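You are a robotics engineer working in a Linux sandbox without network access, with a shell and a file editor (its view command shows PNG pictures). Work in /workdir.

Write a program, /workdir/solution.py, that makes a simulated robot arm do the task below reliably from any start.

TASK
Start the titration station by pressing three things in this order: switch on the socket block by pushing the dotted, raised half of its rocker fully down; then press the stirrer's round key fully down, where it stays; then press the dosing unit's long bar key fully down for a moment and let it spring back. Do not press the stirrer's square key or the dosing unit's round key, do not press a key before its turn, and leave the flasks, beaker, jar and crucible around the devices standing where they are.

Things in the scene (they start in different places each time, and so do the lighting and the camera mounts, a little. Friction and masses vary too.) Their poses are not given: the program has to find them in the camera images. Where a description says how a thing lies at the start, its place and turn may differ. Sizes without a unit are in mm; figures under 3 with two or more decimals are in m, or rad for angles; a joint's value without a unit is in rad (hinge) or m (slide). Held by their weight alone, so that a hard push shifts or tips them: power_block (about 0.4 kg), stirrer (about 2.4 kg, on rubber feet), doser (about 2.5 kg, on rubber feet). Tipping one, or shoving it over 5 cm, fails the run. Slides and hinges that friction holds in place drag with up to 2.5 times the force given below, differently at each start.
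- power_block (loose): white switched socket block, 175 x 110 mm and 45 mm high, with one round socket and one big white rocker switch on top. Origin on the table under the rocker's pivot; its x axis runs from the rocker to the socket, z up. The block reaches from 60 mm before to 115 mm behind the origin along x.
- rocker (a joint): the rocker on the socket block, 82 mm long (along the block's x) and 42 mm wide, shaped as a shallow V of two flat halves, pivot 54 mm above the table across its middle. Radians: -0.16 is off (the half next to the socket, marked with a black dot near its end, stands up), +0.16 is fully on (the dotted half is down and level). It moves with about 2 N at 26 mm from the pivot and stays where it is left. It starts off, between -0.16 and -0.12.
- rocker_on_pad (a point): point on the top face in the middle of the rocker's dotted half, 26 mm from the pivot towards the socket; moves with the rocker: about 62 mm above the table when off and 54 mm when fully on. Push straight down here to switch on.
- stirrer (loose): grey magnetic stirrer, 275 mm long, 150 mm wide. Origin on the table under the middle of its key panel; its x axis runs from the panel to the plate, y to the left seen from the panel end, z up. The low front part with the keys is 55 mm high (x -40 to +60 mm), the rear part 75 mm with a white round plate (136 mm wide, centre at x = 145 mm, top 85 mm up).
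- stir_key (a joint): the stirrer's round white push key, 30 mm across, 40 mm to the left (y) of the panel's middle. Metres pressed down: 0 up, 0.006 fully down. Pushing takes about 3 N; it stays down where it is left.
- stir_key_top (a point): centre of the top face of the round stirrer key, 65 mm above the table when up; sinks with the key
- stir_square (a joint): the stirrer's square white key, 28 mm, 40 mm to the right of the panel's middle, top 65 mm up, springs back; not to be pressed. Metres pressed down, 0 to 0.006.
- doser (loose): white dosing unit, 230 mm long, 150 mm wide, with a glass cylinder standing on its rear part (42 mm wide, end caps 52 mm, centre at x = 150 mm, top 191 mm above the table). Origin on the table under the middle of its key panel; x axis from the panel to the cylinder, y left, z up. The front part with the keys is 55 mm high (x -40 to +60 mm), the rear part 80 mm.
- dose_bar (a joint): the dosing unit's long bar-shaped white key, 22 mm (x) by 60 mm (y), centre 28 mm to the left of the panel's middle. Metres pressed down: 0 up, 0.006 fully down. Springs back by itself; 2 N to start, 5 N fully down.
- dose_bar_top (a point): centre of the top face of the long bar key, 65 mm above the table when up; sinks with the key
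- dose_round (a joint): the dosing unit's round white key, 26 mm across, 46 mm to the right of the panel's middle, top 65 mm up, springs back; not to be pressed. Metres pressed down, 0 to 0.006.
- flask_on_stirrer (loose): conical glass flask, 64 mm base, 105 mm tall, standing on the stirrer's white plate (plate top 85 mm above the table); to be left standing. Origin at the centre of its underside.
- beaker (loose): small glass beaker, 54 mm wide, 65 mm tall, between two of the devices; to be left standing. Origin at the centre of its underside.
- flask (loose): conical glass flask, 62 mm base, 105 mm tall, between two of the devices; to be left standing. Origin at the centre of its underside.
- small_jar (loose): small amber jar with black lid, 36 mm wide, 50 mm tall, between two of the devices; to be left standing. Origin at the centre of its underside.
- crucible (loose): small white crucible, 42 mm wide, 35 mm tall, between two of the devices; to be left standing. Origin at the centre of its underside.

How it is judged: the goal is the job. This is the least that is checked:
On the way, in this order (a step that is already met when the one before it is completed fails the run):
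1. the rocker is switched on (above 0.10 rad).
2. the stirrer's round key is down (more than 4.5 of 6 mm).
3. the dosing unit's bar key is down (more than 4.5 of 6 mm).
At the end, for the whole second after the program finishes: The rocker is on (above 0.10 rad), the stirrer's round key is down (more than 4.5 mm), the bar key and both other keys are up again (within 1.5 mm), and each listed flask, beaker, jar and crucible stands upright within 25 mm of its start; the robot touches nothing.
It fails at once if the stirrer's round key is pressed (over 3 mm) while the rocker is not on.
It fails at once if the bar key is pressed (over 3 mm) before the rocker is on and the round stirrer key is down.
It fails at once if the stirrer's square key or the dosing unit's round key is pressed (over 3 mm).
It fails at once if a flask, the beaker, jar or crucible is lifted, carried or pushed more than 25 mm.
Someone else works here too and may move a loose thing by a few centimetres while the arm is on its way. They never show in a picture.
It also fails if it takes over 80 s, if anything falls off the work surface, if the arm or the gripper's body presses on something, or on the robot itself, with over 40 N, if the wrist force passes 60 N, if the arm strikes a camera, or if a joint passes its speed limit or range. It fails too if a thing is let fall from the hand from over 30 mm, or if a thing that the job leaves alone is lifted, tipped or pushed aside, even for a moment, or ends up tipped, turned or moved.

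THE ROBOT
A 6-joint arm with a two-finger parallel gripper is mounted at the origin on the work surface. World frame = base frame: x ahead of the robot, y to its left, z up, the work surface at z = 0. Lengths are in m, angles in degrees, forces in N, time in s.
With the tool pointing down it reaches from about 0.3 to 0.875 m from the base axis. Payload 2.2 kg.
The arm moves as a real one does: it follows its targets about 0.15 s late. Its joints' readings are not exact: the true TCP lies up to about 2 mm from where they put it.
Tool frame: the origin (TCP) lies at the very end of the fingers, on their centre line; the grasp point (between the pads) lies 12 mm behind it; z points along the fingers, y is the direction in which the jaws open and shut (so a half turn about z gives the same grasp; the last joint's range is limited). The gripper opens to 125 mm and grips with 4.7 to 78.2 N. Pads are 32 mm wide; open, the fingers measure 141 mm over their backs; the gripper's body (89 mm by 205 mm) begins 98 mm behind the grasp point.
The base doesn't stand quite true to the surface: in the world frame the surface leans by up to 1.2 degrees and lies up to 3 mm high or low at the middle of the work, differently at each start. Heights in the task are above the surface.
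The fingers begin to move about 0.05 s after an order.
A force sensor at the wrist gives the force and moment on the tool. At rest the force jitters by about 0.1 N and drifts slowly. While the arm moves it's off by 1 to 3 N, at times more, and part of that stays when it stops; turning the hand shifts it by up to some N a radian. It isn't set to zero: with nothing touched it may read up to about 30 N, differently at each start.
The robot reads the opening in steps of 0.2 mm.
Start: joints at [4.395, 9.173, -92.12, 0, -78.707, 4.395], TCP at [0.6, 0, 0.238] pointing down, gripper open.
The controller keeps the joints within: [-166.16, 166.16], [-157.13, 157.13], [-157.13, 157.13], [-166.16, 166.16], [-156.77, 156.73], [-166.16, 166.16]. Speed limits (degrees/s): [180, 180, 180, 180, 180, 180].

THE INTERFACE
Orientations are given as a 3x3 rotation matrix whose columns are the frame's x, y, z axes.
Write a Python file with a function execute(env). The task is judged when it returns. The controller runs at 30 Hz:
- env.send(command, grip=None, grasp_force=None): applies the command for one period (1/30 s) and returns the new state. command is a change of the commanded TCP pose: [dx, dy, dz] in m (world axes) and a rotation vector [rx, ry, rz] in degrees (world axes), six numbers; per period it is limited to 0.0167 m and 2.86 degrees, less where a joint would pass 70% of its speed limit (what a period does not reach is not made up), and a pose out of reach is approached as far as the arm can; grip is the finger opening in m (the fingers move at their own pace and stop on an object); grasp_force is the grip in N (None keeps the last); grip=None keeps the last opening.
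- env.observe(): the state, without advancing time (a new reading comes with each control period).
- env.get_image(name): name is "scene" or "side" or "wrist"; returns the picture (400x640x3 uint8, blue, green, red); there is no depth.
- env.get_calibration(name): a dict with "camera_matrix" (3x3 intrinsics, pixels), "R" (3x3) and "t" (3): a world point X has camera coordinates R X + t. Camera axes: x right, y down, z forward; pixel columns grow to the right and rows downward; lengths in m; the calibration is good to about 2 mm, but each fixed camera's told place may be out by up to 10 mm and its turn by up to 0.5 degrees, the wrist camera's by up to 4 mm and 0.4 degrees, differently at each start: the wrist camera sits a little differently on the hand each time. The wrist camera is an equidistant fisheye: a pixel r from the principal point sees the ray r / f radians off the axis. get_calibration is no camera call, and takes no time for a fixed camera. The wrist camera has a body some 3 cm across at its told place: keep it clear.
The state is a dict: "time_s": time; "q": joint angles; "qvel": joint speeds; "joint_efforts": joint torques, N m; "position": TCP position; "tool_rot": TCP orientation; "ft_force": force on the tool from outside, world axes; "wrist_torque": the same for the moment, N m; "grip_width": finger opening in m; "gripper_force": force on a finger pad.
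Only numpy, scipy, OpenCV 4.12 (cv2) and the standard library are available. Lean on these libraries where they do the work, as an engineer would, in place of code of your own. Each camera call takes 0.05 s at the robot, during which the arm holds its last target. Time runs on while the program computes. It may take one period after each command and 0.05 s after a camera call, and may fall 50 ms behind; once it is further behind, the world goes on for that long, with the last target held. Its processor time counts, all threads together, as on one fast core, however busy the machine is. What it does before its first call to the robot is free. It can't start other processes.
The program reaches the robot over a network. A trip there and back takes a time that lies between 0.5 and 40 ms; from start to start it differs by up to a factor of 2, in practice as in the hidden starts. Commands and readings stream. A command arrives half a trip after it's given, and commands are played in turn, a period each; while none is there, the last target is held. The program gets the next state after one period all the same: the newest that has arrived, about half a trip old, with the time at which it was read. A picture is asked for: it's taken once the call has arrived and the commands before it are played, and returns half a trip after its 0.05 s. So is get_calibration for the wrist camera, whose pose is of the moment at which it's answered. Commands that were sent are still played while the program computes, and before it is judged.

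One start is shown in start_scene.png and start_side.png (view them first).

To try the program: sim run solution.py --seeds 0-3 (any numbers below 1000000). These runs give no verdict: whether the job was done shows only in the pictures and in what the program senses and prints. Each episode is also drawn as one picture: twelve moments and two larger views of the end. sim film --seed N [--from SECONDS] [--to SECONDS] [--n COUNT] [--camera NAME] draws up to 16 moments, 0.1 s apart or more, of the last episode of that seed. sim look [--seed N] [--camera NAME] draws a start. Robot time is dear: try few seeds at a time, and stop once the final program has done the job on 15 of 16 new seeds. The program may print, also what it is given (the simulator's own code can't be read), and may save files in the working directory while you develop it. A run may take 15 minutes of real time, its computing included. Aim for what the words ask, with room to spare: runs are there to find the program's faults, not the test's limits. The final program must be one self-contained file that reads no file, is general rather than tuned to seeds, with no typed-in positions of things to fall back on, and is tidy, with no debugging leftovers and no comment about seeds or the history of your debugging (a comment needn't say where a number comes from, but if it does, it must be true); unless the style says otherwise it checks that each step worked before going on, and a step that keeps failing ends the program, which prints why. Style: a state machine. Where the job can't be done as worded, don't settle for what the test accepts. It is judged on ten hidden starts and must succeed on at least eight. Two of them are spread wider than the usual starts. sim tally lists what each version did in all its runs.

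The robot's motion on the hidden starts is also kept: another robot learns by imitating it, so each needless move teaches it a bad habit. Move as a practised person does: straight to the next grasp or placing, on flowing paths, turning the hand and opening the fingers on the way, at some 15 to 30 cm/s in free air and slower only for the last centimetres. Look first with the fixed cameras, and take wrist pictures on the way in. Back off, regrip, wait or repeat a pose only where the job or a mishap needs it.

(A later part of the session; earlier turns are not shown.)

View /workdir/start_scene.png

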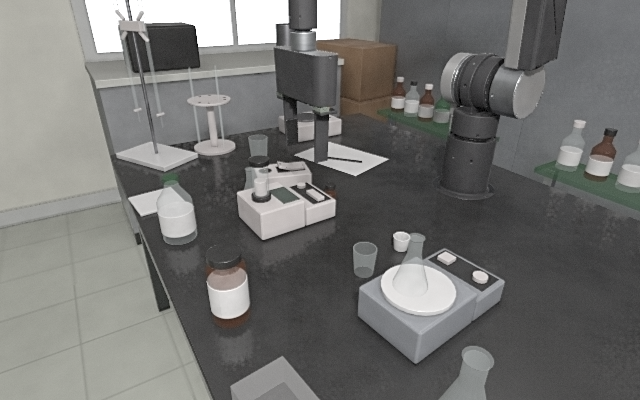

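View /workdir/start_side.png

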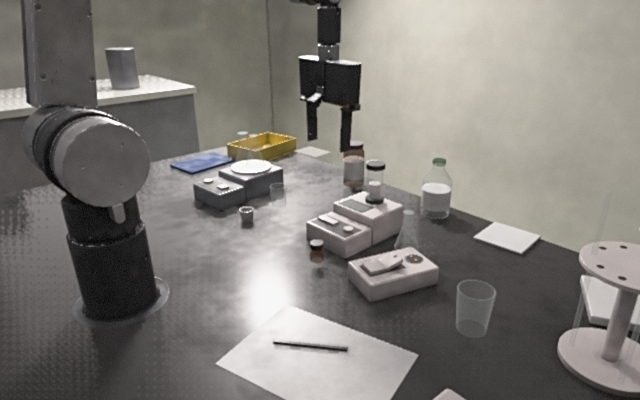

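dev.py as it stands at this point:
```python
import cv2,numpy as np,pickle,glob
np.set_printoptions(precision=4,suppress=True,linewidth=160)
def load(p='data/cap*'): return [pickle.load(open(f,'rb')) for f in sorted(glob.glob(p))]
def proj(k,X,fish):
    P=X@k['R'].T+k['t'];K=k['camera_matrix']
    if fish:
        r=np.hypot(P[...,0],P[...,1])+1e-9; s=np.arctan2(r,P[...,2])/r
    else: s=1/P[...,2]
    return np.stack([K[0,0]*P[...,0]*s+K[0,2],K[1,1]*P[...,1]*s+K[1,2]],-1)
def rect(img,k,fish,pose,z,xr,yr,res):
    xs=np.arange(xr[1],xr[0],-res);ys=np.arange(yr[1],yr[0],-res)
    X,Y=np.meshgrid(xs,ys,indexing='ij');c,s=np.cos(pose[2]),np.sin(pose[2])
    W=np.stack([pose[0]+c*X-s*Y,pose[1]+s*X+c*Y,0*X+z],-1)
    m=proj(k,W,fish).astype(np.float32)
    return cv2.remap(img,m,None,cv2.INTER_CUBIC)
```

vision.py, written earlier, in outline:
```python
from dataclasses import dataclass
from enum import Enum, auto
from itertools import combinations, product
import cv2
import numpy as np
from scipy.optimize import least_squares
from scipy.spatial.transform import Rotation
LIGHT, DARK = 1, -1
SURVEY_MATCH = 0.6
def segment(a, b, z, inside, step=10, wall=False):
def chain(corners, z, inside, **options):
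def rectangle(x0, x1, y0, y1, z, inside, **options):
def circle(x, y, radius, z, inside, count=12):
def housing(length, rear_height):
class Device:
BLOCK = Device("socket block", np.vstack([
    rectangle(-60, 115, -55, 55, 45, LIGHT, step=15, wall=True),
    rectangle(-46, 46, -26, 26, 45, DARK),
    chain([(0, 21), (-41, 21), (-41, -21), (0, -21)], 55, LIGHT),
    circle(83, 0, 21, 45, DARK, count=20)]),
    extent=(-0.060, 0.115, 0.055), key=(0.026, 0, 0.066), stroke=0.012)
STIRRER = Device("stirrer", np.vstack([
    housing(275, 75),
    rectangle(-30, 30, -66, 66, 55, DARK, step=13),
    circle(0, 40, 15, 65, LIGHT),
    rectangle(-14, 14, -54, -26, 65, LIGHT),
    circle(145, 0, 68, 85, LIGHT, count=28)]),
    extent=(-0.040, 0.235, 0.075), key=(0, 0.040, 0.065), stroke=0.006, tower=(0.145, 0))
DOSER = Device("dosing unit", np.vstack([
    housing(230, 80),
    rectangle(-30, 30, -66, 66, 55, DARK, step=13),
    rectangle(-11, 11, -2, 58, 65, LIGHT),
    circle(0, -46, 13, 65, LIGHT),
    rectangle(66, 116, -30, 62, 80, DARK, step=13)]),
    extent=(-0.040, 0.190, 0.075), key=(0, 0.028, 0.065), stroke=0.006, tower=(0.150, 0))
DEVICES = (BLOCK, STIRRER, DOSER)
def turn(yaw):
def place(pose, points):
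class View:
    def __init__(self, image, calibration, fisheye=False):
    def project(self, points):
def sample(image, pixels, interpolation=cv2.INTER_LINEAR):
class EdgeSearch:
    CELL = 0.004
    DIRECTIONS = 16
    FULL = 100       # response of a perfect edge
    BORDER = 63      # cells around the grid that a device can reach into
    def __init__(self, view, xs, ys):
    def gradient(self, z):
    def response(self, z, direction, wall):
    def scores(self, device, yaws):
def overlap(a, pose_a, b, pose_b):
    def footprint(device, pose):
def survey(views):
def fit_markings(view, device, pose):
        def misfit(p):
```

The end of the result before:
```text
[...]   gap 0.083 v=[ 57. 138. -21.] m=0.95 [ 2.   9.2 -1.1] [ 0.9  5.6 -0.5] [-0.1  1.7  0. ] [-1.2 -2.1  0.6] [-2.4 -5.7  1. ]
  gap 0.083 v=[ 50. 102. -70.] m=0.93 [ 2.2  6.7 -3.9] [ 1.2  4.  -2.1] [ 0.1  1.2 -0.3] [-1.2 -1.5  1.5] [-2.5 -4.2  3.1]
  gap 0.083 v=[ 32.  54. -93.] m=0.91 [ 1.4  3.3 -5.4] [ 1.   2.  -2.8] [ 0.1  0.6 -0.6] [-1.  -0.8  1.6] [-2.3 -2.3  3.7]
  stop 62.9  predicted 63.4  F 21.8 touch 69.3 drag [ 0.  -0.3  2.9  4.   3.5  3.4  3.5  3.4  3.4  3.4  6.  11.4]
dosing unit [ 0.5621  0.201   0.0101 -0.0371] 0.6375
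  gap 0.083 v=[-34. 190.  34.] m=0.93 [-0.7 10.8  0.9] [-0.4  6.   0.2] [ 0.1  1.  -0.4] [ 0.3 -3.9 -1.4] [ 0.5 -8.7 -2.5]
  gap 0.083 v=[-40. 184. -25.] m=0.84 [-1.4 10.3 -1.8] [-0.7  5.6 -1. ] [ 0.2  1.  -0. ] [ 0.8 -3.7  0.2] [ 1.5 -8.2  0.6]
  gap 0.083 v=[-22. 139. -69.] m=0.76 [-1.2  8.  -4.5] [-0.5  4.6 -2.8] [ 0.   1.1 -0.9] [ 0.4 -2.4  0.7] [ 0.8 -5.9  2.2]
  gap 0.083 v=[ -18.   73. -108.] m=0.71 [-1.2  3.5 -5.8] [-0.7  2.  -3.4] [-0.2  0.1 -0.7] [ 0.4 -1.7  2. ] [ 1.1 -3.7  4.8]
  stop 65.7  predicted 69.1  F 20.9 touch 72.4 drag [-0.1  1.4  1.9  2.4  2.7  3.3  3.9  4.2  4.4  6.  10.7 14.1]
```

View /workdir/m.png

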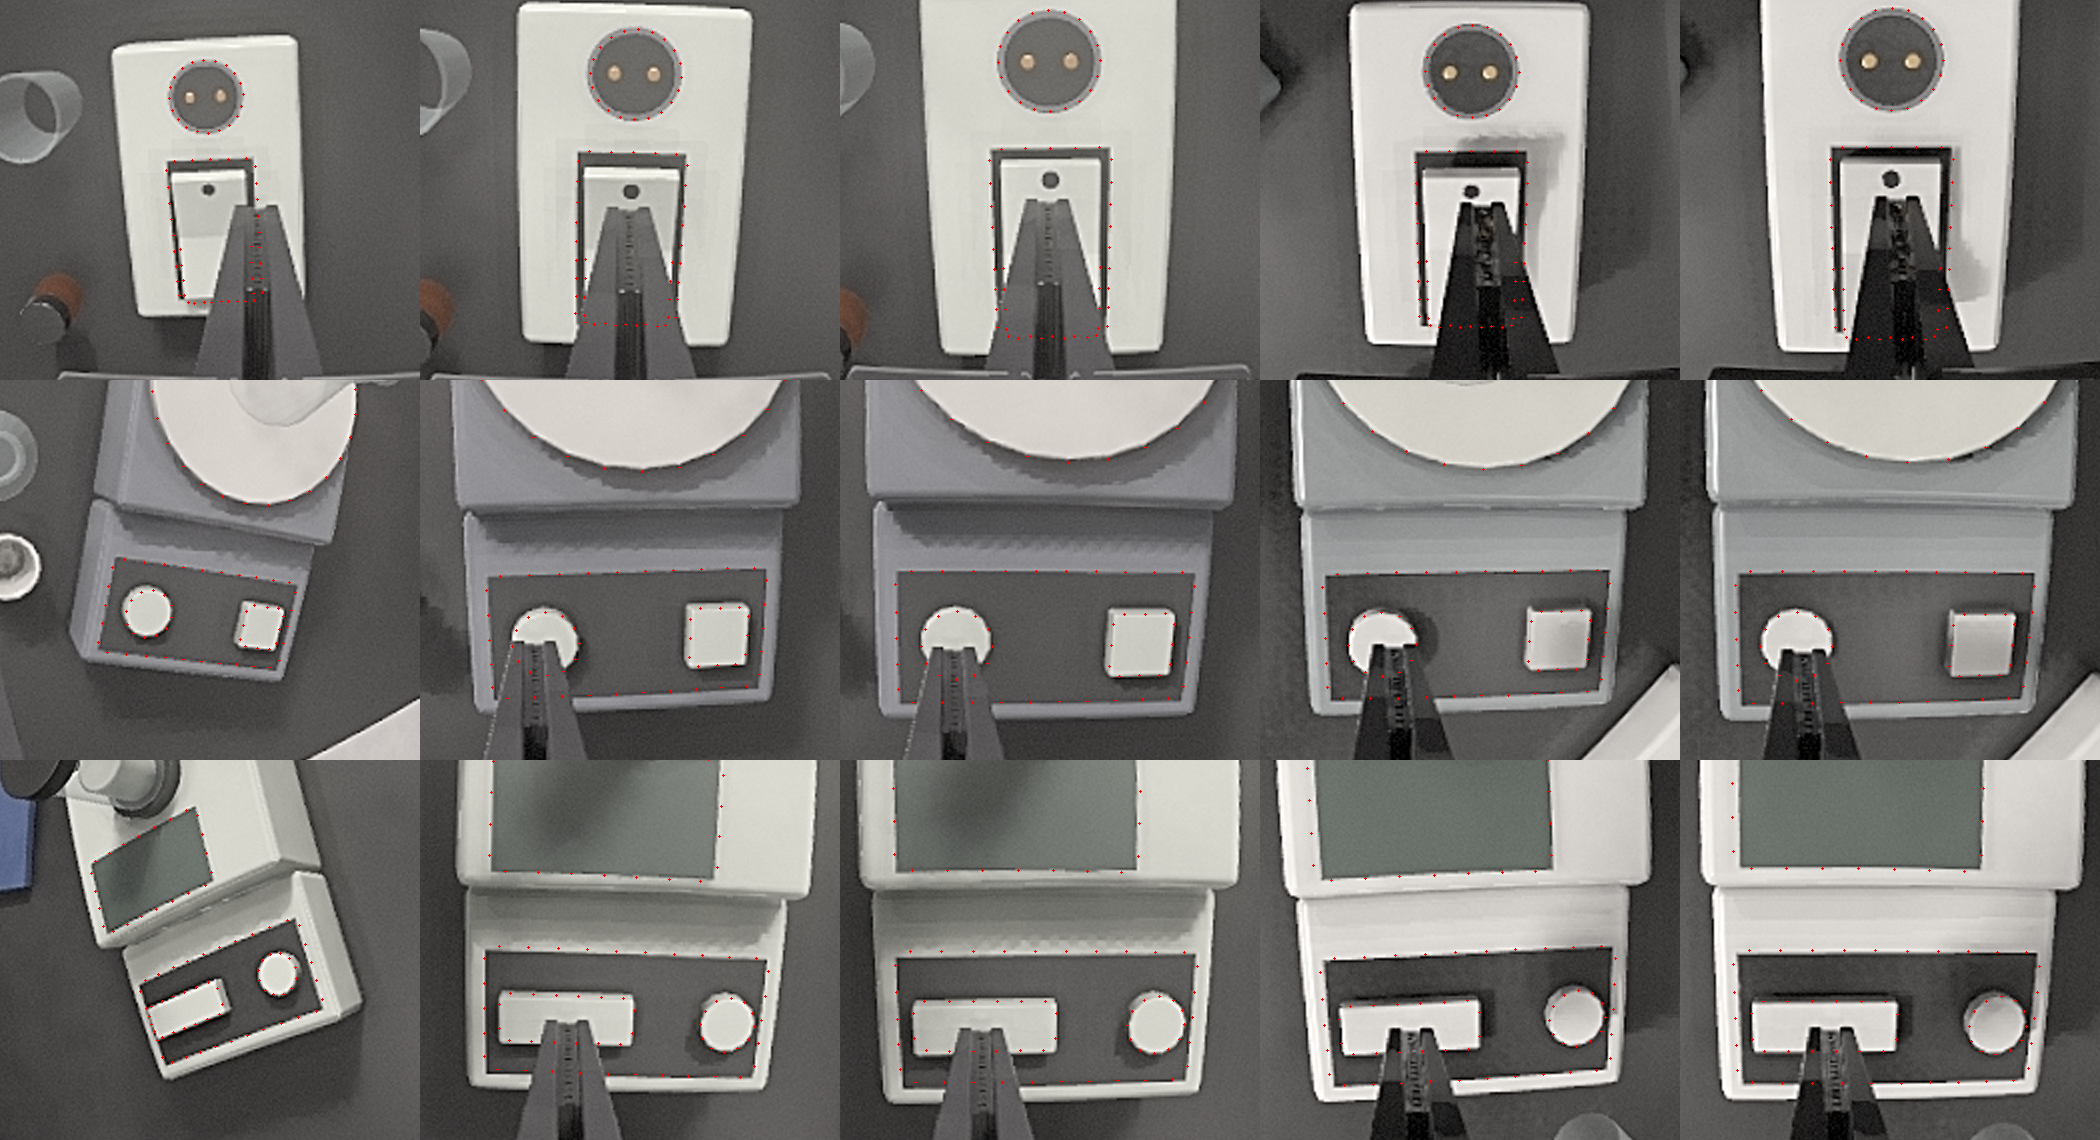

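```bash
cd /workdir; cat > a3.py <<'E'
from dev import *
from vision import *
from scipy.interpolate import CubicSpline
tiles=[]
Z=[[54.8-54-.6,61.5-59-.6,61.7-59-.6],[55.3-54+.5,62.9-59+.5,65.7-59+.5]]
for n,f in enumerate(sorted(glob.glob('data/log*'))[:2]):
    L=pickle.load(open(f,'rb'))
    s0=L[0][2]; c0=L[3][2]; Rh=c0['R']@s0['tool_rot']; ch=s0['tool_rot'].T@(-c0['R'].T@c0['t']-s0['position'])
    P=survey([View(L[4+i][2],L[1+i][2],i==2) for i in range(3)])
    I=[i for i,e in enumerate(L) if e[0]=='img'][3:]
    for k,d in enumerate(DEVICES):
        j=I[6*k+4]; s=L[j+1][2]; R=Rh@s['tool_rot'].T; c=dict(camera_matrix=c0['camera_matrix'],R=R,t=-R@(s['position']+s['tool_rot']@ch))
        q,m=locate(View(L[j][2],c,True),d,P[d])
        def prof(z,xr,yr,axis):
            im=rect(cv2.cvtColor(L[j][2],6).astype(np.float32),c,True,q[[0,1,3]],(Z[n][k]+z)/1e3,np.array(xr)/1e3,np.array(yr)/1e3,0.0002)
            p=im.mean(1-axis); g=np.abs(p[4:]-p[:-4]); co=(xr if axis==0 else yr)[1]-(np.arange(len(g))+2)*.2
            from scipy.signal import find_peaks
            return np.round(co[find_peaks(g,height=12,distance=8)[0]],1)
        print(d.name)
        if k==0:
            print(' x centre z45',prof(45,(35,130),(-2,2),0),' x side',prof(45,(-70,130),(40,45),0)); print(' y x=44',prof(45,(42.5,44.5),(-65,65),1),'y x=10',prof(45,(5,15),(-65,65),1),'y socket',prof(45,(82,84),(-65,65),1),'rocker',prof(54,(-5,2),(-30,30),1))
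        else:
            print(' x panel',prof(55,(-50,50),(-18,-12),0),'y panel',prof(55,(20,26),(-85,85),1),'keys x',prof(65,(-25,25),(-45,-41),0),'keys y',prof(65,(3,5),(-65,65),1))
            if k==2: print(' disp x',prof(80,(55,200),(35,50),0),'disp y',prof(80,(80,100),(-85,85),1))
            else: print(' plate x',prof(85,(62,250),(-3,3),0),'plate y',prof(85,(143,147),(-85,85),1))
E
python3 a3.py
```

```text
socket block
 x centre z45 [117.4 115.6 104.6 102.   64.4  61.   45.6  38.4]  x side [117.  115.2 111.2 -60.2 -62. ]
 y x=44 [ 57.2  55.2  26.2 -25.4 -53.8] y x=10 [ 54.6  25.8  22.6  13.4 -12.2 -20.4 -22.2 -25.8 -54.6 -56.2] y socket [ 55.2  22.6  20.4  12.8   7.2  -5.4 -11.  -17.8 -21.2 -53.2] rocker [ 25.   21.8  15.6  14.    6.4 -16.  -21.  -25.2 -26.8]
stirrer
 x panel [ 40.2  30.  -29.4 -31.4 -33.  -36.6 -39.2] y panel [ 75.4  65.6 -66.  -73.8] keys x [ 18.4  16.4  13.6 -14.  -22. ] keys y [ 63.2  55.2  53.2  26.4  23.8 -21.8 -23.4 -26.6 -52.  -54.2 -56.4 -58.8 -62.4]
 plate x [186.6 125.4  78.2  69.6  65.4] plate y [ 73.4  71.6  68.  -35.  -36.8 -65.8 -67.6]
dosing unit
 x panel [ 30.8  29.2 -29.6 -31.8 -39. ] y panel [ 75.2  72.2  66.2  64.2 -65.  -72.8 -74.4] keys x [ 15.4  12.  -12.4 -20.6] keys y [ 58.4  -1.8  -3.6 -31.8 -34.2 -56.  -58.6 -61.6]
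 disp x [185.6 116.2  66.   62.   59.6] disp y [ 76.   73.2  61.8 -28.8 -71.4 -73. ]
socket block
 x centre z45 [116.4 114.8 111.6 104.4 101.4  63.   60.8  52.   47.   45.2  39.4  37.2]  x side [114.6 112.4 -58.4 -60. ]
 y x=44 [ 57.4  55.6  51.4  26.4  24.6   7.2 -24.  -25.8 -43.  -51.  -53.6] y x=10 [ 55.6  53.8  51.6  28.6  26.2  22.6   7.    0.2  -1.8  -3.6 -10.4 -16.  -17.8 -19.8 -22.6 -24.4 -26.  -33.2 -51.2 -54.4] y socket [ 55.8  22.6  19.6  12.6   7.2  -5.  -11.  -16.6 -18.4 -21.4 -51.4 -53.8] rocker [ 25.   22.   20.    8.8   6.8  -2.6  -7.4  -9.4 -25.2 -26.8]
stirrer
 x panel [ 31.8  29.8 -30.6 -37.6] y panel [ 75.   70.4  65.  -65.8 -70.2 -72.4] keys x [ 14.  -13.6 -15.4] keys y [ 64.   54.6  52.2  25.6  15.4 -24.2 -26.2 -51.6 -54.4 -61.6]
 plate x [182.4 109.8  77.6  74.4  67.2  65.6  63.4] plate y [ 73.2  71.6  67.8  66.2  38.4 -25.8 -27.8 -68.  -70. ]
dosing unit
 x panel [ 30.6  29.   26.6 -29.2 -31.  -32.8 -38.8] y panel [ 76.6  74.4  72.8  69.6  64.2 -65.6 -67.6 -72.8] keys x [ 14.4  11.4 -11.2 -13.4 -24.2] keys y [ 63.4  57.8  56.2  -2.   -4.4  -8.8 -29.8 -31.6 -34.8 -36.4 -55.8 -57.8 -62. ]
 disp x [181.6 116.8  66.2  60.   58.4] disp y [ 74.2  69.8  59.6 -31.2 -71.4 -73.4 -75.2]
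```

```bash
cd /workdir; cat > solution.py <<'E'
"""Start the titration station: rocker switch, round stirrer key, dosing bar key.

The three cameras give a rough pose of each device by matching edge models. The
closed fingers then travel to each key on one arch, wrist pictures correct the
goal on the way in, and the key is pushed until the wrist feels its end stop.

Poses of devices and of the hand are arrays (x, y, z, yaw) in m and rad.
"""
from dataclasses import dataclass
from enum import Enum, auto
from itertools import combinations, product

import cv2
import numpy as np
from scipy.optimize import least_squares
from scipy.spatial.transform import Rotation

# The robot
PERIOD = 1 / 30
START_TARGET = (0.6, 0.0, 0.238, 0.0)   # commanded TCP pose at the start
REACH = (0.3, 0.875)
PICTURE_AGE = 0.06                      # s from exposure to the state that follows the picture
HAND_IN_PICTURE = np.array([(0, 298), (278, 298), (305, 211), (341, 211), (368, 298),
                            (640, 298), (640, 400), (0, 400)])  # body and closed fingers, px
# Parts of the hand: height above the TCP, half sizes along tool x and y
HAND_PARTS = ((0.0, 0.020, 0.020), (0.110, 0.045, 0.103))

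# Free motion
SPEED = 0.28
ACCELERATION = 0.8
BRAKING_TIME = 0.28      # the speed falls off as the remaining way over this time
GOAL_SPEED = 0.12        # how fast a corrected goal is blended into the path
TURN_RADIUS = 0.25       # m of path that a radian of hand turn counts for
INNER_RADIUS = 0.37      # paths bend around the base at this distance
GLASSWARE_HEIGHT = 0.130  # clears the loose glassware anywhere on the table
FREE_RADIUS = 0.030      # no loose thing stands this close to a key
TOWER_RADIUS = 0.030     # the dosing cylinder and the flask on the stirrer ...
TOWER_HEIGHT = 0.215     # ... with a margin on top
TOWER_CLEARANCE = 0.035
BUMP_FORCE = 12.0

# Looking
SURVEY_MATCH = 0.6       # least sum of the three cameras' scores
WRIST_MATCH = 0.55       # least share of visible edge points that fit
LOOK_DISTANCES = (0.17, 0.05, 0.005)  # remaining way at which a wrist picture is taken
AGREEMENT = 0.006        # two sightings this close together confirm a key's place
EXTRA_LOOKS = 5

# Pressing
KEY_GAP = 0.010          # the slow push starts this far above the key
PRESS_SPEED = 0.022
CREEP_SPEED = 0.002
PRESS_LEAD = 0.0036      # the target leads the fingers by this much, which limits the force
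STOP_FORCE = 11.5        # more than any key resists with before its end stop
DRAG_FORCE = 0.7         # less than any key resists with
HEIGHT_ERROR = 0.006     # of a key's height as the wrist camera sees it
ON_KEY = 0.008
LIFT = 0.06
ATTEMPTS = 3


# ---------------------------------------------------------------- device models
# An outline, given in mm, becomes rows (x, y, z, nx, ny, wall) in m in the device's
# frame. The normal (nx, ny) points to the brighter side of the edge. A wall row is
# part of a housing's silhouette: the wall's top edge where it faces away from the
# camera, its foot where it faces the camera.
LIGHT, DARK = 1, -1


def segment(a, b, z, inside, step=10, wall=False):
    """Edge from a to b with the shape's inside on its left."""
    a, b = np.array(a, float), np.array(b, float)
    length = np.linalg.norm(b - a)
    count = max(2, round(length / step))
    xy = a + np.outer((np.arange(count) + 0.5) / count, b - a)
    normal = inside * np.array([a[1] - b[1], b[0] - a[0]]) / length
    return np.hstack([xy / 1000, np.tile([z / 1000, *normal, wall], (count, 1))])


def chain(corners, z, inside, **options):
    return np.vstack([segment(a, b, z, inside, **options) for a, b in zip(corners, corners[1:])])


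def rectangle(x0, x1, y0, y1, z, inside, **options):
    return chain([(x0, y0), (x1, y0), (x1, y1), (x0, y1), (x0, y0)], z, inside, **options)


def circle(x, y, radius, z, inside, count=12):
    angle = np.arange(count) * 2 * np.pi / count
    outward = np.column_stack([np.cos(angle), np.sin(angle)])
    return np.column_stack([((x, y) + radius * outward) / 1000, np.full(count, z / 1000),
                            -inside * outward, np.zeros(count)])


def console(rear_end, rear_height):
    """What stirrer and dosing unit share: a low front with a dark panel and a higher rear."""
    front = [(60, 74), (-39, 74), (-39, -74), (60, -74)]
    rear = [(60, -74), (rear_end, -74), (rear_end, 74), (60, 74)]
    return np.vstack([chain(front, 55, LIGHT, step=20, wall=True),
                      chain(rear, rear_height, LIGHT, step=25, wall=True),
                      rectangle(-30, 30, -65, 65, 55, DARK, step=13)])


@dataclass(frozen=True, eq=False)
class Device:
    name: str
    edges: np.ndarray
    footprint: tuple     # x from, x to, half width
    key: tuple           # where the fingertips first meet the key
    stroke: float        # how far they sink with it
    tower: tuple = None  # foot of the tall glass on the device


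BLOCK = Device(
    "socket block",
    np.vstack([rectangle(-59.5, 114.5, -54.5, 54.5, 45, LIGHT, step=15, wall=True),
               rectangle(-46, 46, -26, 26, 45, DARK),                            # bezel
               chain([(0, 21), (-41, 21), (-41, -21), (0, -21)], 55, LIGHT),     # rocker's plain half
               circle(82.5, 0, 22, 45, DARK, count=20)]),                        # socket
    footprint=(-0.060, 0.115, 0.055), key=(0.026, 0, 0.066), stroke=0.012)
STIRRER = Device(
    "stirrer",
    np.vstack([console(234, 75),
               circle(0, 40, 15, 65, LIGHT),                                     # round key
               rectangle(-14, 14, -54, -26, 65, LIGHT),                          # square key
               circle(145, 0, 68, 85, LIGHT, count=28)]),                        # plate
    footprint=(-0.040, 0.235, 0.075), key=(0, 0.040, 0.065), stroke=0.006, tower=(0.145, 0, 0))
DOSER = Device(
    "dosing unit",
    np.vstack([console(189, 80),
               rectangle(-11, 11, -2, 58, 65, LIGHT),                            # bar key
               circle(0, -46, 13, 65, LIGHT),                                    # round key
               rectangle(66, 116, -30, 60, 80, DARK, step=13)]),                 # display
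    footprint=(-0.040, 0.190, 0.075), key=(0, 0.028, 0.065), stroke=0.006, tower=(0.150, 0, 0))
DEVICES = (BLOCK, STIRRER, DOSER)  # in the order of pressing


def turn(yaw):
    c, s = np.cos(yaw), np.sin(yaw)
    return np.array([[c, -s, 0], [s, c, 0], [0, 0, 1]])


def place(pose, points):
    """World coordinates of points given in a device's frame."""
    return np.asarray(points) @ turn(pose[3]).T + pose[:3]


# ---------------------------------------------------------------- vision
class View:
    """A grey picture together with the camera that took it."""

    def __init__(self, image, calibration, on_wrist=False):
        self.grey = cv2.cvtColor(image, cv2.COLOR_BGR2GRAY).astype(np.float32)
        self.K, self.R, self.t = (np.asarray(calibration[k]) for k in ("camera_matrix", "R", "t"))
        self.centre = -self.R.T @ self.t
        self.on_wrist = on_wrist
        self.usable = np.zeros(self.grey.shape, np.uint8)
        self.usable[3:-3, 3:-3] = 1

    def project(self, points):
        p = points @ self.R.T + self.t
        if self.on_wrist:  # equidistant fisheye
            radius = np.hypot(p[..., 0], p[..., 1]) + 1e-9
            scale = np.arctan2(radius, p[..., 2]) / radius
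        else:
            scale = 1 / np.maximum(p[..., 2], 1e-3)
        return p[..., :2] * scale[..., None] * np.diag(self.K)[:2] + self.K[:2, 2]


def sample(image, pixels, interpolation=cv2.INTER_LINEAR):
    return cv2.remap(image, pixels.astype(np.float32), None, interpolation)


class EdgeSearch:
    """Scores device poses on a grid by how well one view's edges match the model's."""
    CELL = 0.004
    BORDER = 63      # cells around the grid that a device can reach into
    DIRECTIONS = 16
    FULL = 100       # response of a perfect edge
    NOISE = 30       # Sobel magnitude at which an edge's direction has half its weight

    def __init__(self, view, xs, ys, table=0.0):
        self.view, self.table, self.shape = view, table, (len(xs), len(ys))
        axes = [v[0] + self.CELL * np.arange(-self.BORDER, len(v) + self.BORDER) for v in (xs, ys)]
        self.x, self.y = np.meshgrid(*axes, indexing="ij")
        self.smooth = cv2.GaussianBlur(view.grey, (0, 0), 1.2 if view.on_wrist else 0.5)
        self.gradients, self.responses = {}, {}

    def gradient(self, z):
        """Saturated brightness gradient of the picture laid onto the plane at height z."""
        if z not in self.gradients:
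            pixels = self.view.project(np.dstack([self.x, self.y, np.full_like(self.x, self.table + z)]))
            plane = sample(self.smooth, pixels)
            gx, gy = cv2.Sobel(plane, -1, 0, 1), cv2.Sobel(plane, -1, 1, 0)
            weight = sample(self.view.usable, pixels, cv2.INTER_NEAREST) / (cv2.magnitude(gx, gy) + self.NOISE)
            self.gradients[z] = gx * weight, gy * weight
        return self.gradients[z]

    def response(self, z, direction, wall=False):
        """Map of how clearly an edge at height z with the given normal is seen."""
        key = z, direction, wall
        if key not in self.responses:
            angle = direction * 2 * np.pi / self.DIRECTIONS
            c, s = np.cos(angle), np.sin(angle)
            if wall:
                eye = self.view.centre
                faces_away = self.x * c + self.y * s < eye[0] * c + eye[1] * s
                result = np.where(faces_away, self.response(z, direction), self.response(0.0, direction))
            else:
                gx, gy = self.gradient(z)
                along = np.maximum(cv2.addWeighted(gx, c, gy, s, 0), 0)
                result = (self.FULL * along * along * along).astype(np.int16)
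            self.responses[key] = result
        return self.responses[key]

    def scores(self, device, yaws):
        """Match from 0 to 1, indexed by yaw, x and y."""
        edges, (rows, columns) = device.edges, self.shape
        heights, walls = edges[:, 2].tolist(), edges[:, 5].astype(bool).tolist()
        total = np.zeros((len(yaws), rows, columns), np.int16)
        for layer, yaw in zip(total, yaws):
            cells = np.rint(edges[:, :3] @ turn(yaw)[:2].T / self.CELL).astype(int) + self.BORDER
            angles = np.arctan2(edges[:, 4], edges[:, 3]) + yaw
            directions = np.rint(angles * self.DIRECTIONS / (2 * np.pi)).astype(int) % self.DIRECTIONS
            for (i, j), z, direction, wall in zip(cells.tolist(), heights, directions.tolist(), walls):
                layer += self.response(z, direction, wall)[i:i + rows, j:j + columns]
        return total / np.float32(self.FULL * len(edges))


def overlap(first, second):
    """Whether the footprints of two (device, pose, score) finds cut well into each other."""
    def core(device, pose, _):
        x0, x1, half = device.footprint
        centre = place(pose, [(x0 + x1) / 2, 0, 0])
        return tuple(centre[:2] * 1000), ((x1 - x0) * 1000 - 40, half * 2000 - 40), np.degrees(pose[3])
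    return cv2.rotatedRectangleIntersection(core(*first), core(*second))[0] != cv2.INTERSECT_NONE


def survey(views):
    """Rough poses of the devices: the layout that explains all views best."""
    cell = EdgeSearch.CELL
    xs, ys = np.arange(0.22, 0.85, cell), np.arange(-0.6, 0.6, cell)
    yaws = np.radians(np.arange(-110, 111, 5))
    radius = np.hypot(xs[:, None], ys)
    in_reach = (radius > REACH[0]) & (radius < REACH[1])
    searches = [EdgeSearch(view, xs, ys) for view in views]
    candidates = []
    for device in DEVICES:
        total = 0
        for search in searches:
            scores = search.scores(device, yaws)
            if not search.view.on_wrist:  # allow for a fixed camera's calibration error
                scores = np.array([cv2.blur(cv2.dilate(s, np.ones((9, 9))), (5, 5)) for s in scores])
            total = total + scores
        best, finds = total.max(0) * in_reach, []
        for _ in range(5):
            i, j = np.unravel_index(best.argmax(), best.shape)
            finds.append((device, np.array([xs[i], ys[j], 0, yaws[total[:, i, j].argmax()]]), best[i, j]))
            cv2.circle(best, (int(j), int(i)), round(0.06 / cell), 0, -1)
        candidates.append(finds)
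    layouts = [layout for layout in product(*candidates)
               if not any(overlap(a, b) for a, b in combinations(layout, 2))]
    layout = max(layouts, key=lambda finds: sum(score for _, _, score in finds), default=())
    return {device: pose for device, pose, score in layout if score > SURVEY_MATCH}


def fit_edges(view, device, pose):
    """Refine a pose on the picture's edges; also gives the share of visible points that fit."""
    points, normals = device.edges[:, :3].copy(), device.edges[:, 3:5]
    eye = (view.centre - pose[:3]) @ turn(pose[3])
    faces_camera = ((eye[:2] - points[:, :2]) * normals).sum(1) < 0
    points[(device.edges[:, 5] > 0) & faces_camera, 2] = 0
    neighbours = points + 0.001 * np.column_stack([normals[:, 1], -normals[:, 0], np.zeros(len(points))])
    for reach in (6, 3, 2):  # px searched on either side of each edge
        pixels = view.project(place(pose, points))
        tangent = view.project(place(pose, neighbours)) - pixels
        across = tangent[:, ::-1] * (1, -1) / np.linalg.norm(tangent, axis=1, keepdims=True)
        offsets = np.arange(-reach - 0.5, reach + 0.51, 0.25)
        probes = pixels[:, None] + offsets[:, None] * across[:, None]
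        visible = sample(view.usable, probes, cv2.INTER_NEAREST).all(1)
        profile = sample(view.grey, probes, cv2.INTER_CUBIC)
        rise = profile[:, 4:] - profile[:, :-4]  # brightness gained over one pixel
        found = visible & (rise.max(1) > 8)
        if found.sum() < 30:
            return pose, 0.0
        seen = pixels + offsets[2:-2][rise.argmax(1), None] * across

        def misfit(p):
            return ((view.project(place(p, points[found])) - seen[found]) * across[found]).sum(1)

        pose = least_squares(misfit, pose, loss="cauchy", f_scale=reach / 4,
                             x_scale=[1, 1, 1, 10], max_nfev=6).x
    return pose, np.sum(np.abs(misfit(pose)) < 1.5) / visible.sum()


def locate(view, device, guess):
    """Pose of the device in a wrist view, searched for around the guess; None if not seen."""
    offsets = np.arange(-0.088, 0.089, EdgeSearch.CELL)
    xs, ys = guess[0] + offsets, guess[1] + offsets
    yaws = guess[3] + np.radians(np.arange(-24, 25, 4))
    scores = EdgeSearch(view, xs, ys, guess[2]).scores(device, yaws)
    k, i, j = np.unravel_index(scores.argmax(), scores.shape)
    pose, share = fit_edges(view, device, np.array([xs[i], ys[j], guess[2], yaws[k]]))
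    return pose if share > WRIST_MATCH and abs(pose[2]) < 0.025 else None


# ---------------------------------------------------------------- paths
PATH_STEPS = np.linspace(0, 1, 121)
POSE_SCALE = np.array([1, 1, 1, TURN_RADIUS])


def arch(start, goal, height):
    """Hand poses along a Bezier arch that leaves and arrives vertically."""
    controls = np.array([start, start, goal, goal])
    controls[1:3, 2] = height
    u = PATH_STEPS[:, None]
    path = np.hstack([(1 - u) ** 3, 3 * u * (1 - u) ** 2, 3 * u ** 2 * (1 - u), u ** 3]) @ controls
    radius = np.hypot(path[:, :1], path[:, 1:2])
    path[:, :2] *= np.maximum(1, min(INNER_RADIUS, radius[0, 0], radius[-1, 0]) / radius)
    return path


def tower_clearance(hand_poses, towers):
    """Horizontal gap between the hand and the nearest tall glass, for each pose."""
    gaps = np.full(len(hand_poses), np.inf)
    c, s = np.cos(hand_poses[:, 3]), np.sin(hand_poses[:, 3])
    for tower, (above, half_x, half_y) in product(towers, HAND_PARTS):
        dx, dy = (tower[:2] - hand_poses[:, :2]).T
        gap = np.hypot(np.maximum(np.abs(c * dx + s * dy) - half_x, 0),
                       np.maximum(np.abs(c * dy - s * dx) - half_y, 0)) - TOWER_RADIUS
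        gaps = np.where(hand_poses[:, 2] + above < TOWER_HEIGHT, np.minimum(gaps, gap), gaps)
    return gaps


def pose_over_key(device, pose, towers):
    """Hand pose just above the key: in line with the device, unless a tall glass is in the way."""
    twists = np.radians(sorted(range(-75, 76, 5), key=abs))
    options = np.array([[*place(pose, device.key) + (0, 0, KEY_GAP), pose[3] + twist] for twist in twists])
    return options[np.minimum(tower_clearance(options, towers), TOWER_CLEARANCE).argmax()]


def arch_height(start, goal, towers):
    """Lowest control height at which the arch passes over everything."""
    needed = min(TOWER_CLEARANCE, tower_clearance(np.array([start, goal]), towers).min() - 0.005)
    for height in np.arange(max(start[2], goal[2]), 0.45, 0.01):
        path = arch(start, goal, height)
        afield = np.minimum(np.linalg.norm(path[:, :2] - start[:2], axis=1),
                            np.linalg.norm(path[:, :2] - goal[:2], axis=1)) > FREE_RADIUS
        if np.all(path[afield, 2] > GLASSWARE_HEIGHT) and tower_clearance(path, towers).min() >= needed:
            break
    return height


class Flight:
    """Speed profile along an arch whose goal may be corrected on the way."""

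    def __init__(self, start, goal, height):
        self.start, self.height = start, height
        self.goal, self.blended_goal = goal, goal
        self.progress, self.speed, self.remaining = 0.0, 0.0, np.inf
        self.arrived = False

    def advance(self):
        """The hand's target for the next period."""
        correction = self.goal - self.blended_goal
        pending = np.linalg.norm(correction * POSE_SCALE)
        self.blended_goal = self.blended_goal + correction * min(0.3, GOAL_SPEED * PERIOD / (pending + 1e-9))
        path = arch(self.start, self.blended_goal, self.height)
        steps = np.linalg.norm(np.diff(path, axis=0) * POSE_SCALE, axis=1) + 1e-12
        way = np.append(0, np.cumsum(steps))
        covered = np.interp(self.progress, PATH_STEPS, way)
        # The descent waits for a large correction, so that the key is still met from above.
        allowed = PRESS_SPEED + (way[-1] - covered - pending) / BRAKING_TIME
        self.speed = max(0.0, min(SPEED, self.speed + ACCELERATION * PERIOD, allowed))
        covered = min(covered + self.speed * PERIOD, way[-1])
        self.progress, self.remaining = np.interp(covered, way, PATH_STEPS), way[-1] - covered
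        self.arrived = self.remaining + pending < 0.001
        return np.array([np.interp(covered, way, column) for column in path.T])


# ---------------------------------------------------------------- robot
class Arm:
    """Keeps the commanded pose and the latest readings, and takes the pictures."""

    def __init__(self, env):
        self.env = env
        self.target = np.array(START_TARGET)
        calibration = env.get_calibration("wrist")
        self.state = env.observe()
        tool, camera = np.asarray(self.state["tool_rot"]), np.asarray(calibration["R"])
        self.camera_matrix = calibration["camera_matrix"]
        self.camera_from_tool = camera @ tool
        self.camera_offset = tool.T @ (-camera.T @ calibration["t"] - self.position)
        self.free_force = self.force  # what the sensor reads while nothing is touched

    @property
    def position(self):
        return np.asarray(self.state["position"])

    @property
    def force(self):
        return np.asarray(self.state["ft_force"])

    def command(self, target):
        """One period towards the target pose, with the fingers closed."""
        change = target - self.target
        self.state = self.env.send([*change[:3], 0, 0, np.degrees(change[3])], grip=0.0)
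        self.target = target

    def hold(self, periods):
        for _ in range(periods):
            self.command(self.target)

    def rise_to(self, height):
        start, way = self.target, max(height - self.target[2], 0)
        periods = int(np.sqrt(6 * way / ACCELERATION) / PERIOD) + 1
        for u in np.linspace(0, 1, periods + 1)[1:]:
            self.command(start + (0, 0, way * u * u * (3 - 2 * u), 0))

    def fixed_view(self, name):
        return View(self.env.get_image(name), self.env.get_calibration(name))

    def wrist_view(self):
        """A wrist picture, with the camera's pose interpolated to the moment of exposure."""
        before, image = self.state, self.env.get_image("wrist")
        self.state = after = self.env.observe()
        back = min(1.0, PICTURE_AGE / max(after["time_s"] - before["time_s"], 1e-6))
        position = self.position + back * (before["position"] - self.position)
        turns = Rotation.from_matrix([before["tool_rot"], after["tool_rot"]])
        tool = turns.mean([back, 1 - back]).as_matrix()
        camera = self.camera_from_tool @ tool.T
        view = View(image, {"camera_matrix": self.camera_matrix, "R": camera,
                            "t": -camera @ (position + tool @ self.camera_offset)}, on_wrist=True)
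        if after["grip_width"] < 0.02:
            cv2.fillPoly(view.usable, [HAND_IN_PICTURE], 0)
        return view


# ---------------------------------------------------------------- the job
class State(Enum):
    SURVEY = auto()
    APPROACH = auto()
    PRESS = auto()
    CHECK = auto()
    BACK_OFF = auto()
    RELEASE = auto()
    DONE = auto()
    FAILED = auto()


class Job:
    """State machine; each handler does one state's work and returns the next state."""

    def __init__(self, env):
        self.arm = Arm(env)
        self.to_press = list(DEVICES)
        self.poses = {}
        self.trace = []          # fingertip height and upward force during the push
        self.key_sank = False
        self.failures = 0
        self.problem = None
        self.resume = None

    def run(self):
        handlers = {State.SURVEY: self.survey, State.APPROACH: self.approach, State.PRESS: self.press,
                    State.CHECK: self.check, State.BACK_OFF: self.back_off, State.RELEASE: self.release}
        state = State.SURVEY
        while state in handlers:
            state = handlers[state]()
        print("Done: the station is started." if state is State.DONE else f"Giving up: {self.problem}.")

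    @property
    def device(self):
        return self.to_press[0]

    @property
    def key(self):
        return place(self.poses[self.device], self.device.key)

    @property
    def towers(self):
        return [place(pose, device.tower) for device, pose in self.poses.items() if device.tower]

    def mishap(self, problem, resume):
        print(f"Attempt {self.failures + 1} failed: {problem}.")
        self.failures += 1
        self.problem, self.resume = problem, resume
        return State.BACK_OFF

    def look(self):
        """Update the current device's pose; returns how far its key moved, None if it was not seen."""
        pose = locate(self.arm.wrist_view(), self.device, self.poses[self.device])
        if pose is None:
            return None
        old_key, self.poses[self.device] = self.key, pose
        return np.linalg.norm((self.key - old_key)[:2])

    def survey(self):
        """Find all devices while the fingers close."""
        views = [self.arm.fixed_view("scene"), self.arm.fixed_view("side"), self.arm.wrist_view()]
        self.arm.hold(1)
        self.poses.update(survey(views))
        missing = [device.name for device in DEVICES if device not in self.poses]
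        if missing:
            return self.mishap("no camera shows the " + " and the ".join(missing), State.SURVEY)
        return State.APPROACH

    def approach(self):
        """Fly to just above the key, correcting the goal from wrist pictures."""
        arm, name = self.arm, self.device.name
        goal = pose_over_key(self.device, self.poses[self.device], self.towers)
        flight = Flight(arm.target, goal, arch_height(arm.target, goal, self.towers))
        departure, looks, extra_looks, confirmed = arm.position, LOOK_DISTANCES, EXTRA_LOOKS, False
        while looks or not (flight.arrived and confirmed):
            arm.command(flight.advance())
            if np.linalg.norm(arm.position - departure) > 0.015:
                if np.linalg.norm(arm.force - arm.free_force) > BUMP_FORCE:
                    return self.mishap(f"the hand met something on the way to the {name}", State.SURVEY)
                arm.free_force = arm.free_force + 0.15 * (arm.force - arm.free_force)
            if looks and flight.remaining < looks[0]:
                looks = [distance for distance in looks if distance <= flight.remaining]
            elif flight.arrived and not confirmed:
                if not extra_looks:
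                    return self.mishap(f"the wrist camera does not confirm the {name}'s place", State.SURVEY)
                extra_looks -= 1
            else:
                continue
            shift = self.look()
            confirmed = shift is not None and shift < AGREEMENT
            flight.goal = pose_over_key(self.device, self.poses[self.device], self.towers)
        return State.PRESS

    def press(self):
        """Push straight down until the wrist feels the end stop."""
        arm = self.arm
        lowest = self.key[2] - self.device.stroke - 2 * HEIGHT_ERROR
        self.trace = []
        while arm.force[2] - arm.free_force[2] < STOP_FORCE:
            if arm.target[2] < lowest:
                return self.mishap(f"the fingers met no end stop on the {self.device.name}", State.APPROACH)
            slack = PRESS_LEAD - (arm.position[2] - arm.target[2])
            arm.command(arm.target - (0, 0, np.clip(slack, CREEP_SPEED * PERIOD, PRESS_SPEED * PERIOD), 0))
            self.trace.append((arm.position[2], arm.force[2]))
        return State.CHECK

    def felt_key_travel(self):
        """Whether something gave way under the fingers along the stroke that ended here."""
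        heights, forces = np.reshape(self.trace, (-1, 2)).T
        above_stop, stroke = heights - self.arm.position[2], self.device.stroke
        in_air = forces[above_stop > stroke + 0.002][-6:]
        on_key = forces[(above_stop > 0.25 * stroke) & (above_stop < 0.75 * stroke)]
        return len(in_air) > 0 and len(on_key) > 0 and np.median(on_key) - np.median(in_air) > DRAG_FORCE

    def check(self):
        """While the key is held down: are the fingers on it, did it sink, is it at its stop?"""
        arm, name = self.arm, self.device.name
        arm.hold(2)
        self.look()
        offset = arm.position - self.key
        self.key_sank = self.key_sank or self.felt_key_travel() or -offset[2] > HEIGHT_ERROR
        if np.linalg.norm(offset[:2]) > ON_KEY:
            return self.mishap(f"the fingers landed off the middle of the {name}'s key", State.APPROACH)
        if not self.key_sank:
            return self.mishap(f"the {name}'s key did not sink", State.APPROACH)
        force = arm.force[2] - arm.free_force[2]
        if force < STOP_FORCE:
            return State.PRESS  # the key had only stuck and has given way again
        print(f"Pressed the {name}'s key to its stop with {force:.0f} N.")
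        self.to_press.pop(0)
        self.key_sank, self.failures = False, 0
        return State.APPROACH if self.to_press else State.RELEASE

    def back_off(self):
        """Get clear after a mishap, high enough for a new survey if one is needed."""
        arm = self.arm
        arm.rise_to(START_TARGET[2] if self.resume is State.SURVEY else arm.target[2] + LIFT)
        arm.hold(6)
        arm.free_force = arm.force
        return self.resume if self.failures < ATTEMPTS else State.FAILED

    def release(self):
        """Lift off the bar key so that it springs back, and make sure that the hand is free."""
        arm, held_at = self.arm, self.arm.position[2]
        arm.rise_to(held_at + LIFT)
        arm.hold(5)
        if arm.position[2] - held_at < LIFT / 2 or np.linalg.norm(arm.force - arm.free_force) > BUMP_FORCE:
            self.problem = "the hand did not come free of the bar key"
            return State.FAILED
        return State.DONE


def execute(env):
    Job(env).run()
E
cat > devwrap.py <<'E'

_fit=fit_edges
def fit_edges(view,device,pose):
    q,m=_fit(view,device,pose); print('   see %-12s'%device.name,np.round(q*[1e3,1e3,1e3,57.3],1),'share %.2f'%m,'cam z %.0f'%(view.centre[2]*1e3)); return q,m
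_survey=survey
def survey(v):
    P=_survey(v); print('   survey',[np.round(p[[0,1,3]]*[1e3,1e3,57.3]).tolist() for p in P.values()]); return P
_felt=Job.felt_key_travel
def felt(self):
    r=_felt(self); h,f=np.reshape(self.trace,(-1,2)).T; a=h-self.arm.position[2]; b=np.median(f[a>self.device.stroke+.002][-6:])
    print('   t %.1f felt'%self.arm.state['time_s'],r,'n_air',(a>self.device.stroke+.002).sum(),'travel %.1f'%(1e3*a[f-b<0.7][-1]),'drag %.1f'%(np.median(f[(a>.25*self.device.stroke)&(a<.75*self.device.stroke)])-b),'offset',np.round((self.arm.position-self.key)*1e3,1),'free err %.1f'%(self.arm.free_force[2]-b),'tower gap %.0f'%(1e3*tower_clearance(self.arm.target[None],self.towers)[0])); return r
Job.felt_key_travel=felt
E
cat > t3.py <<'E'
from dev import *
import solution as S, time
for D in load():
    V=[S.View(*D[c],on_wrist=c=='wrist') for c in ('scene','side','wrist')]
    t=time.process_time();P=S.survey(V);print(round(time.process_time()-t,2))
    v=S.View(*D['closed'],True); cv2.fillPoly(v.usable,[S.HAND_IN_PICTURE],0)
    for d,p in P.items():
        t=time.process_time(); q=S.locate(v,d,p);t=time.process_time()-t
        print(d.name,p,q,round(S.fit_edges(v,d,p if q is None else q)[1],2),round(t,3))
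E
python3 t3.py; cat solution.py devwrap.py logwrap.py > run_dev.py
```

```text
0.78
socket block [ 0.496  -0.212   0.     -0.4363] [ 0.498  -0.2093  0.0025 -0.4356] 0.88 0.017
stirrer [ 0.62   -0.068   0.      0.2618] [ 0.6226 -0.067   0.0051  0.2782] 0.97 0.021
dosing unit [0.56  0.204 0.    0.   ] [ 0.562   0.2006  0.0091 -0.0372] 0.96 0.018
0.59
socket block [0.484  0.4    0.     0.0873] [ 0.4798  0.4046 -0.0073  0.1173] 0.89 0.016
stirrer [ 0.432  -0.1     0.     -0.1745] [ 0.4328 -0.0997 -0.0003 -0.1842] 0.88 0.021
dosing unit [ 0.46   -0.292   0.     -0.3491] [ 0.4599 -0.2937 -0.0015 -0.3661] 0.94 0.018
0.62
socket block [0.504  0.064  0.     0.1745] [0.5027 0.0642 0.0006 0.1426] 0.85 0.019
stirrer [ 0.456  -0.244   0.     -0.2618] [ 0.4533 -0.2473  0.0029 -0.2188] 0.86 0.024
dosing unit [0.432  0.392  0.     0.5236] [ 0.4283  0.3941 -0.0001  0.4874] 0.97 0.018
0.59
socket block [ 0.456   0.      0.     -0.2618] None 0.0 0.01
stirrer [ 0.492  -0.312   0.     -0.1745] [ 0.4894 -0.3152 -0.0032 -0.2111] 0.92 0.022
dosing unit [0.572  0.208  0.     0.0873] [0.5706 0.2068 0.0031 0.0992] 0.98 0.02
```

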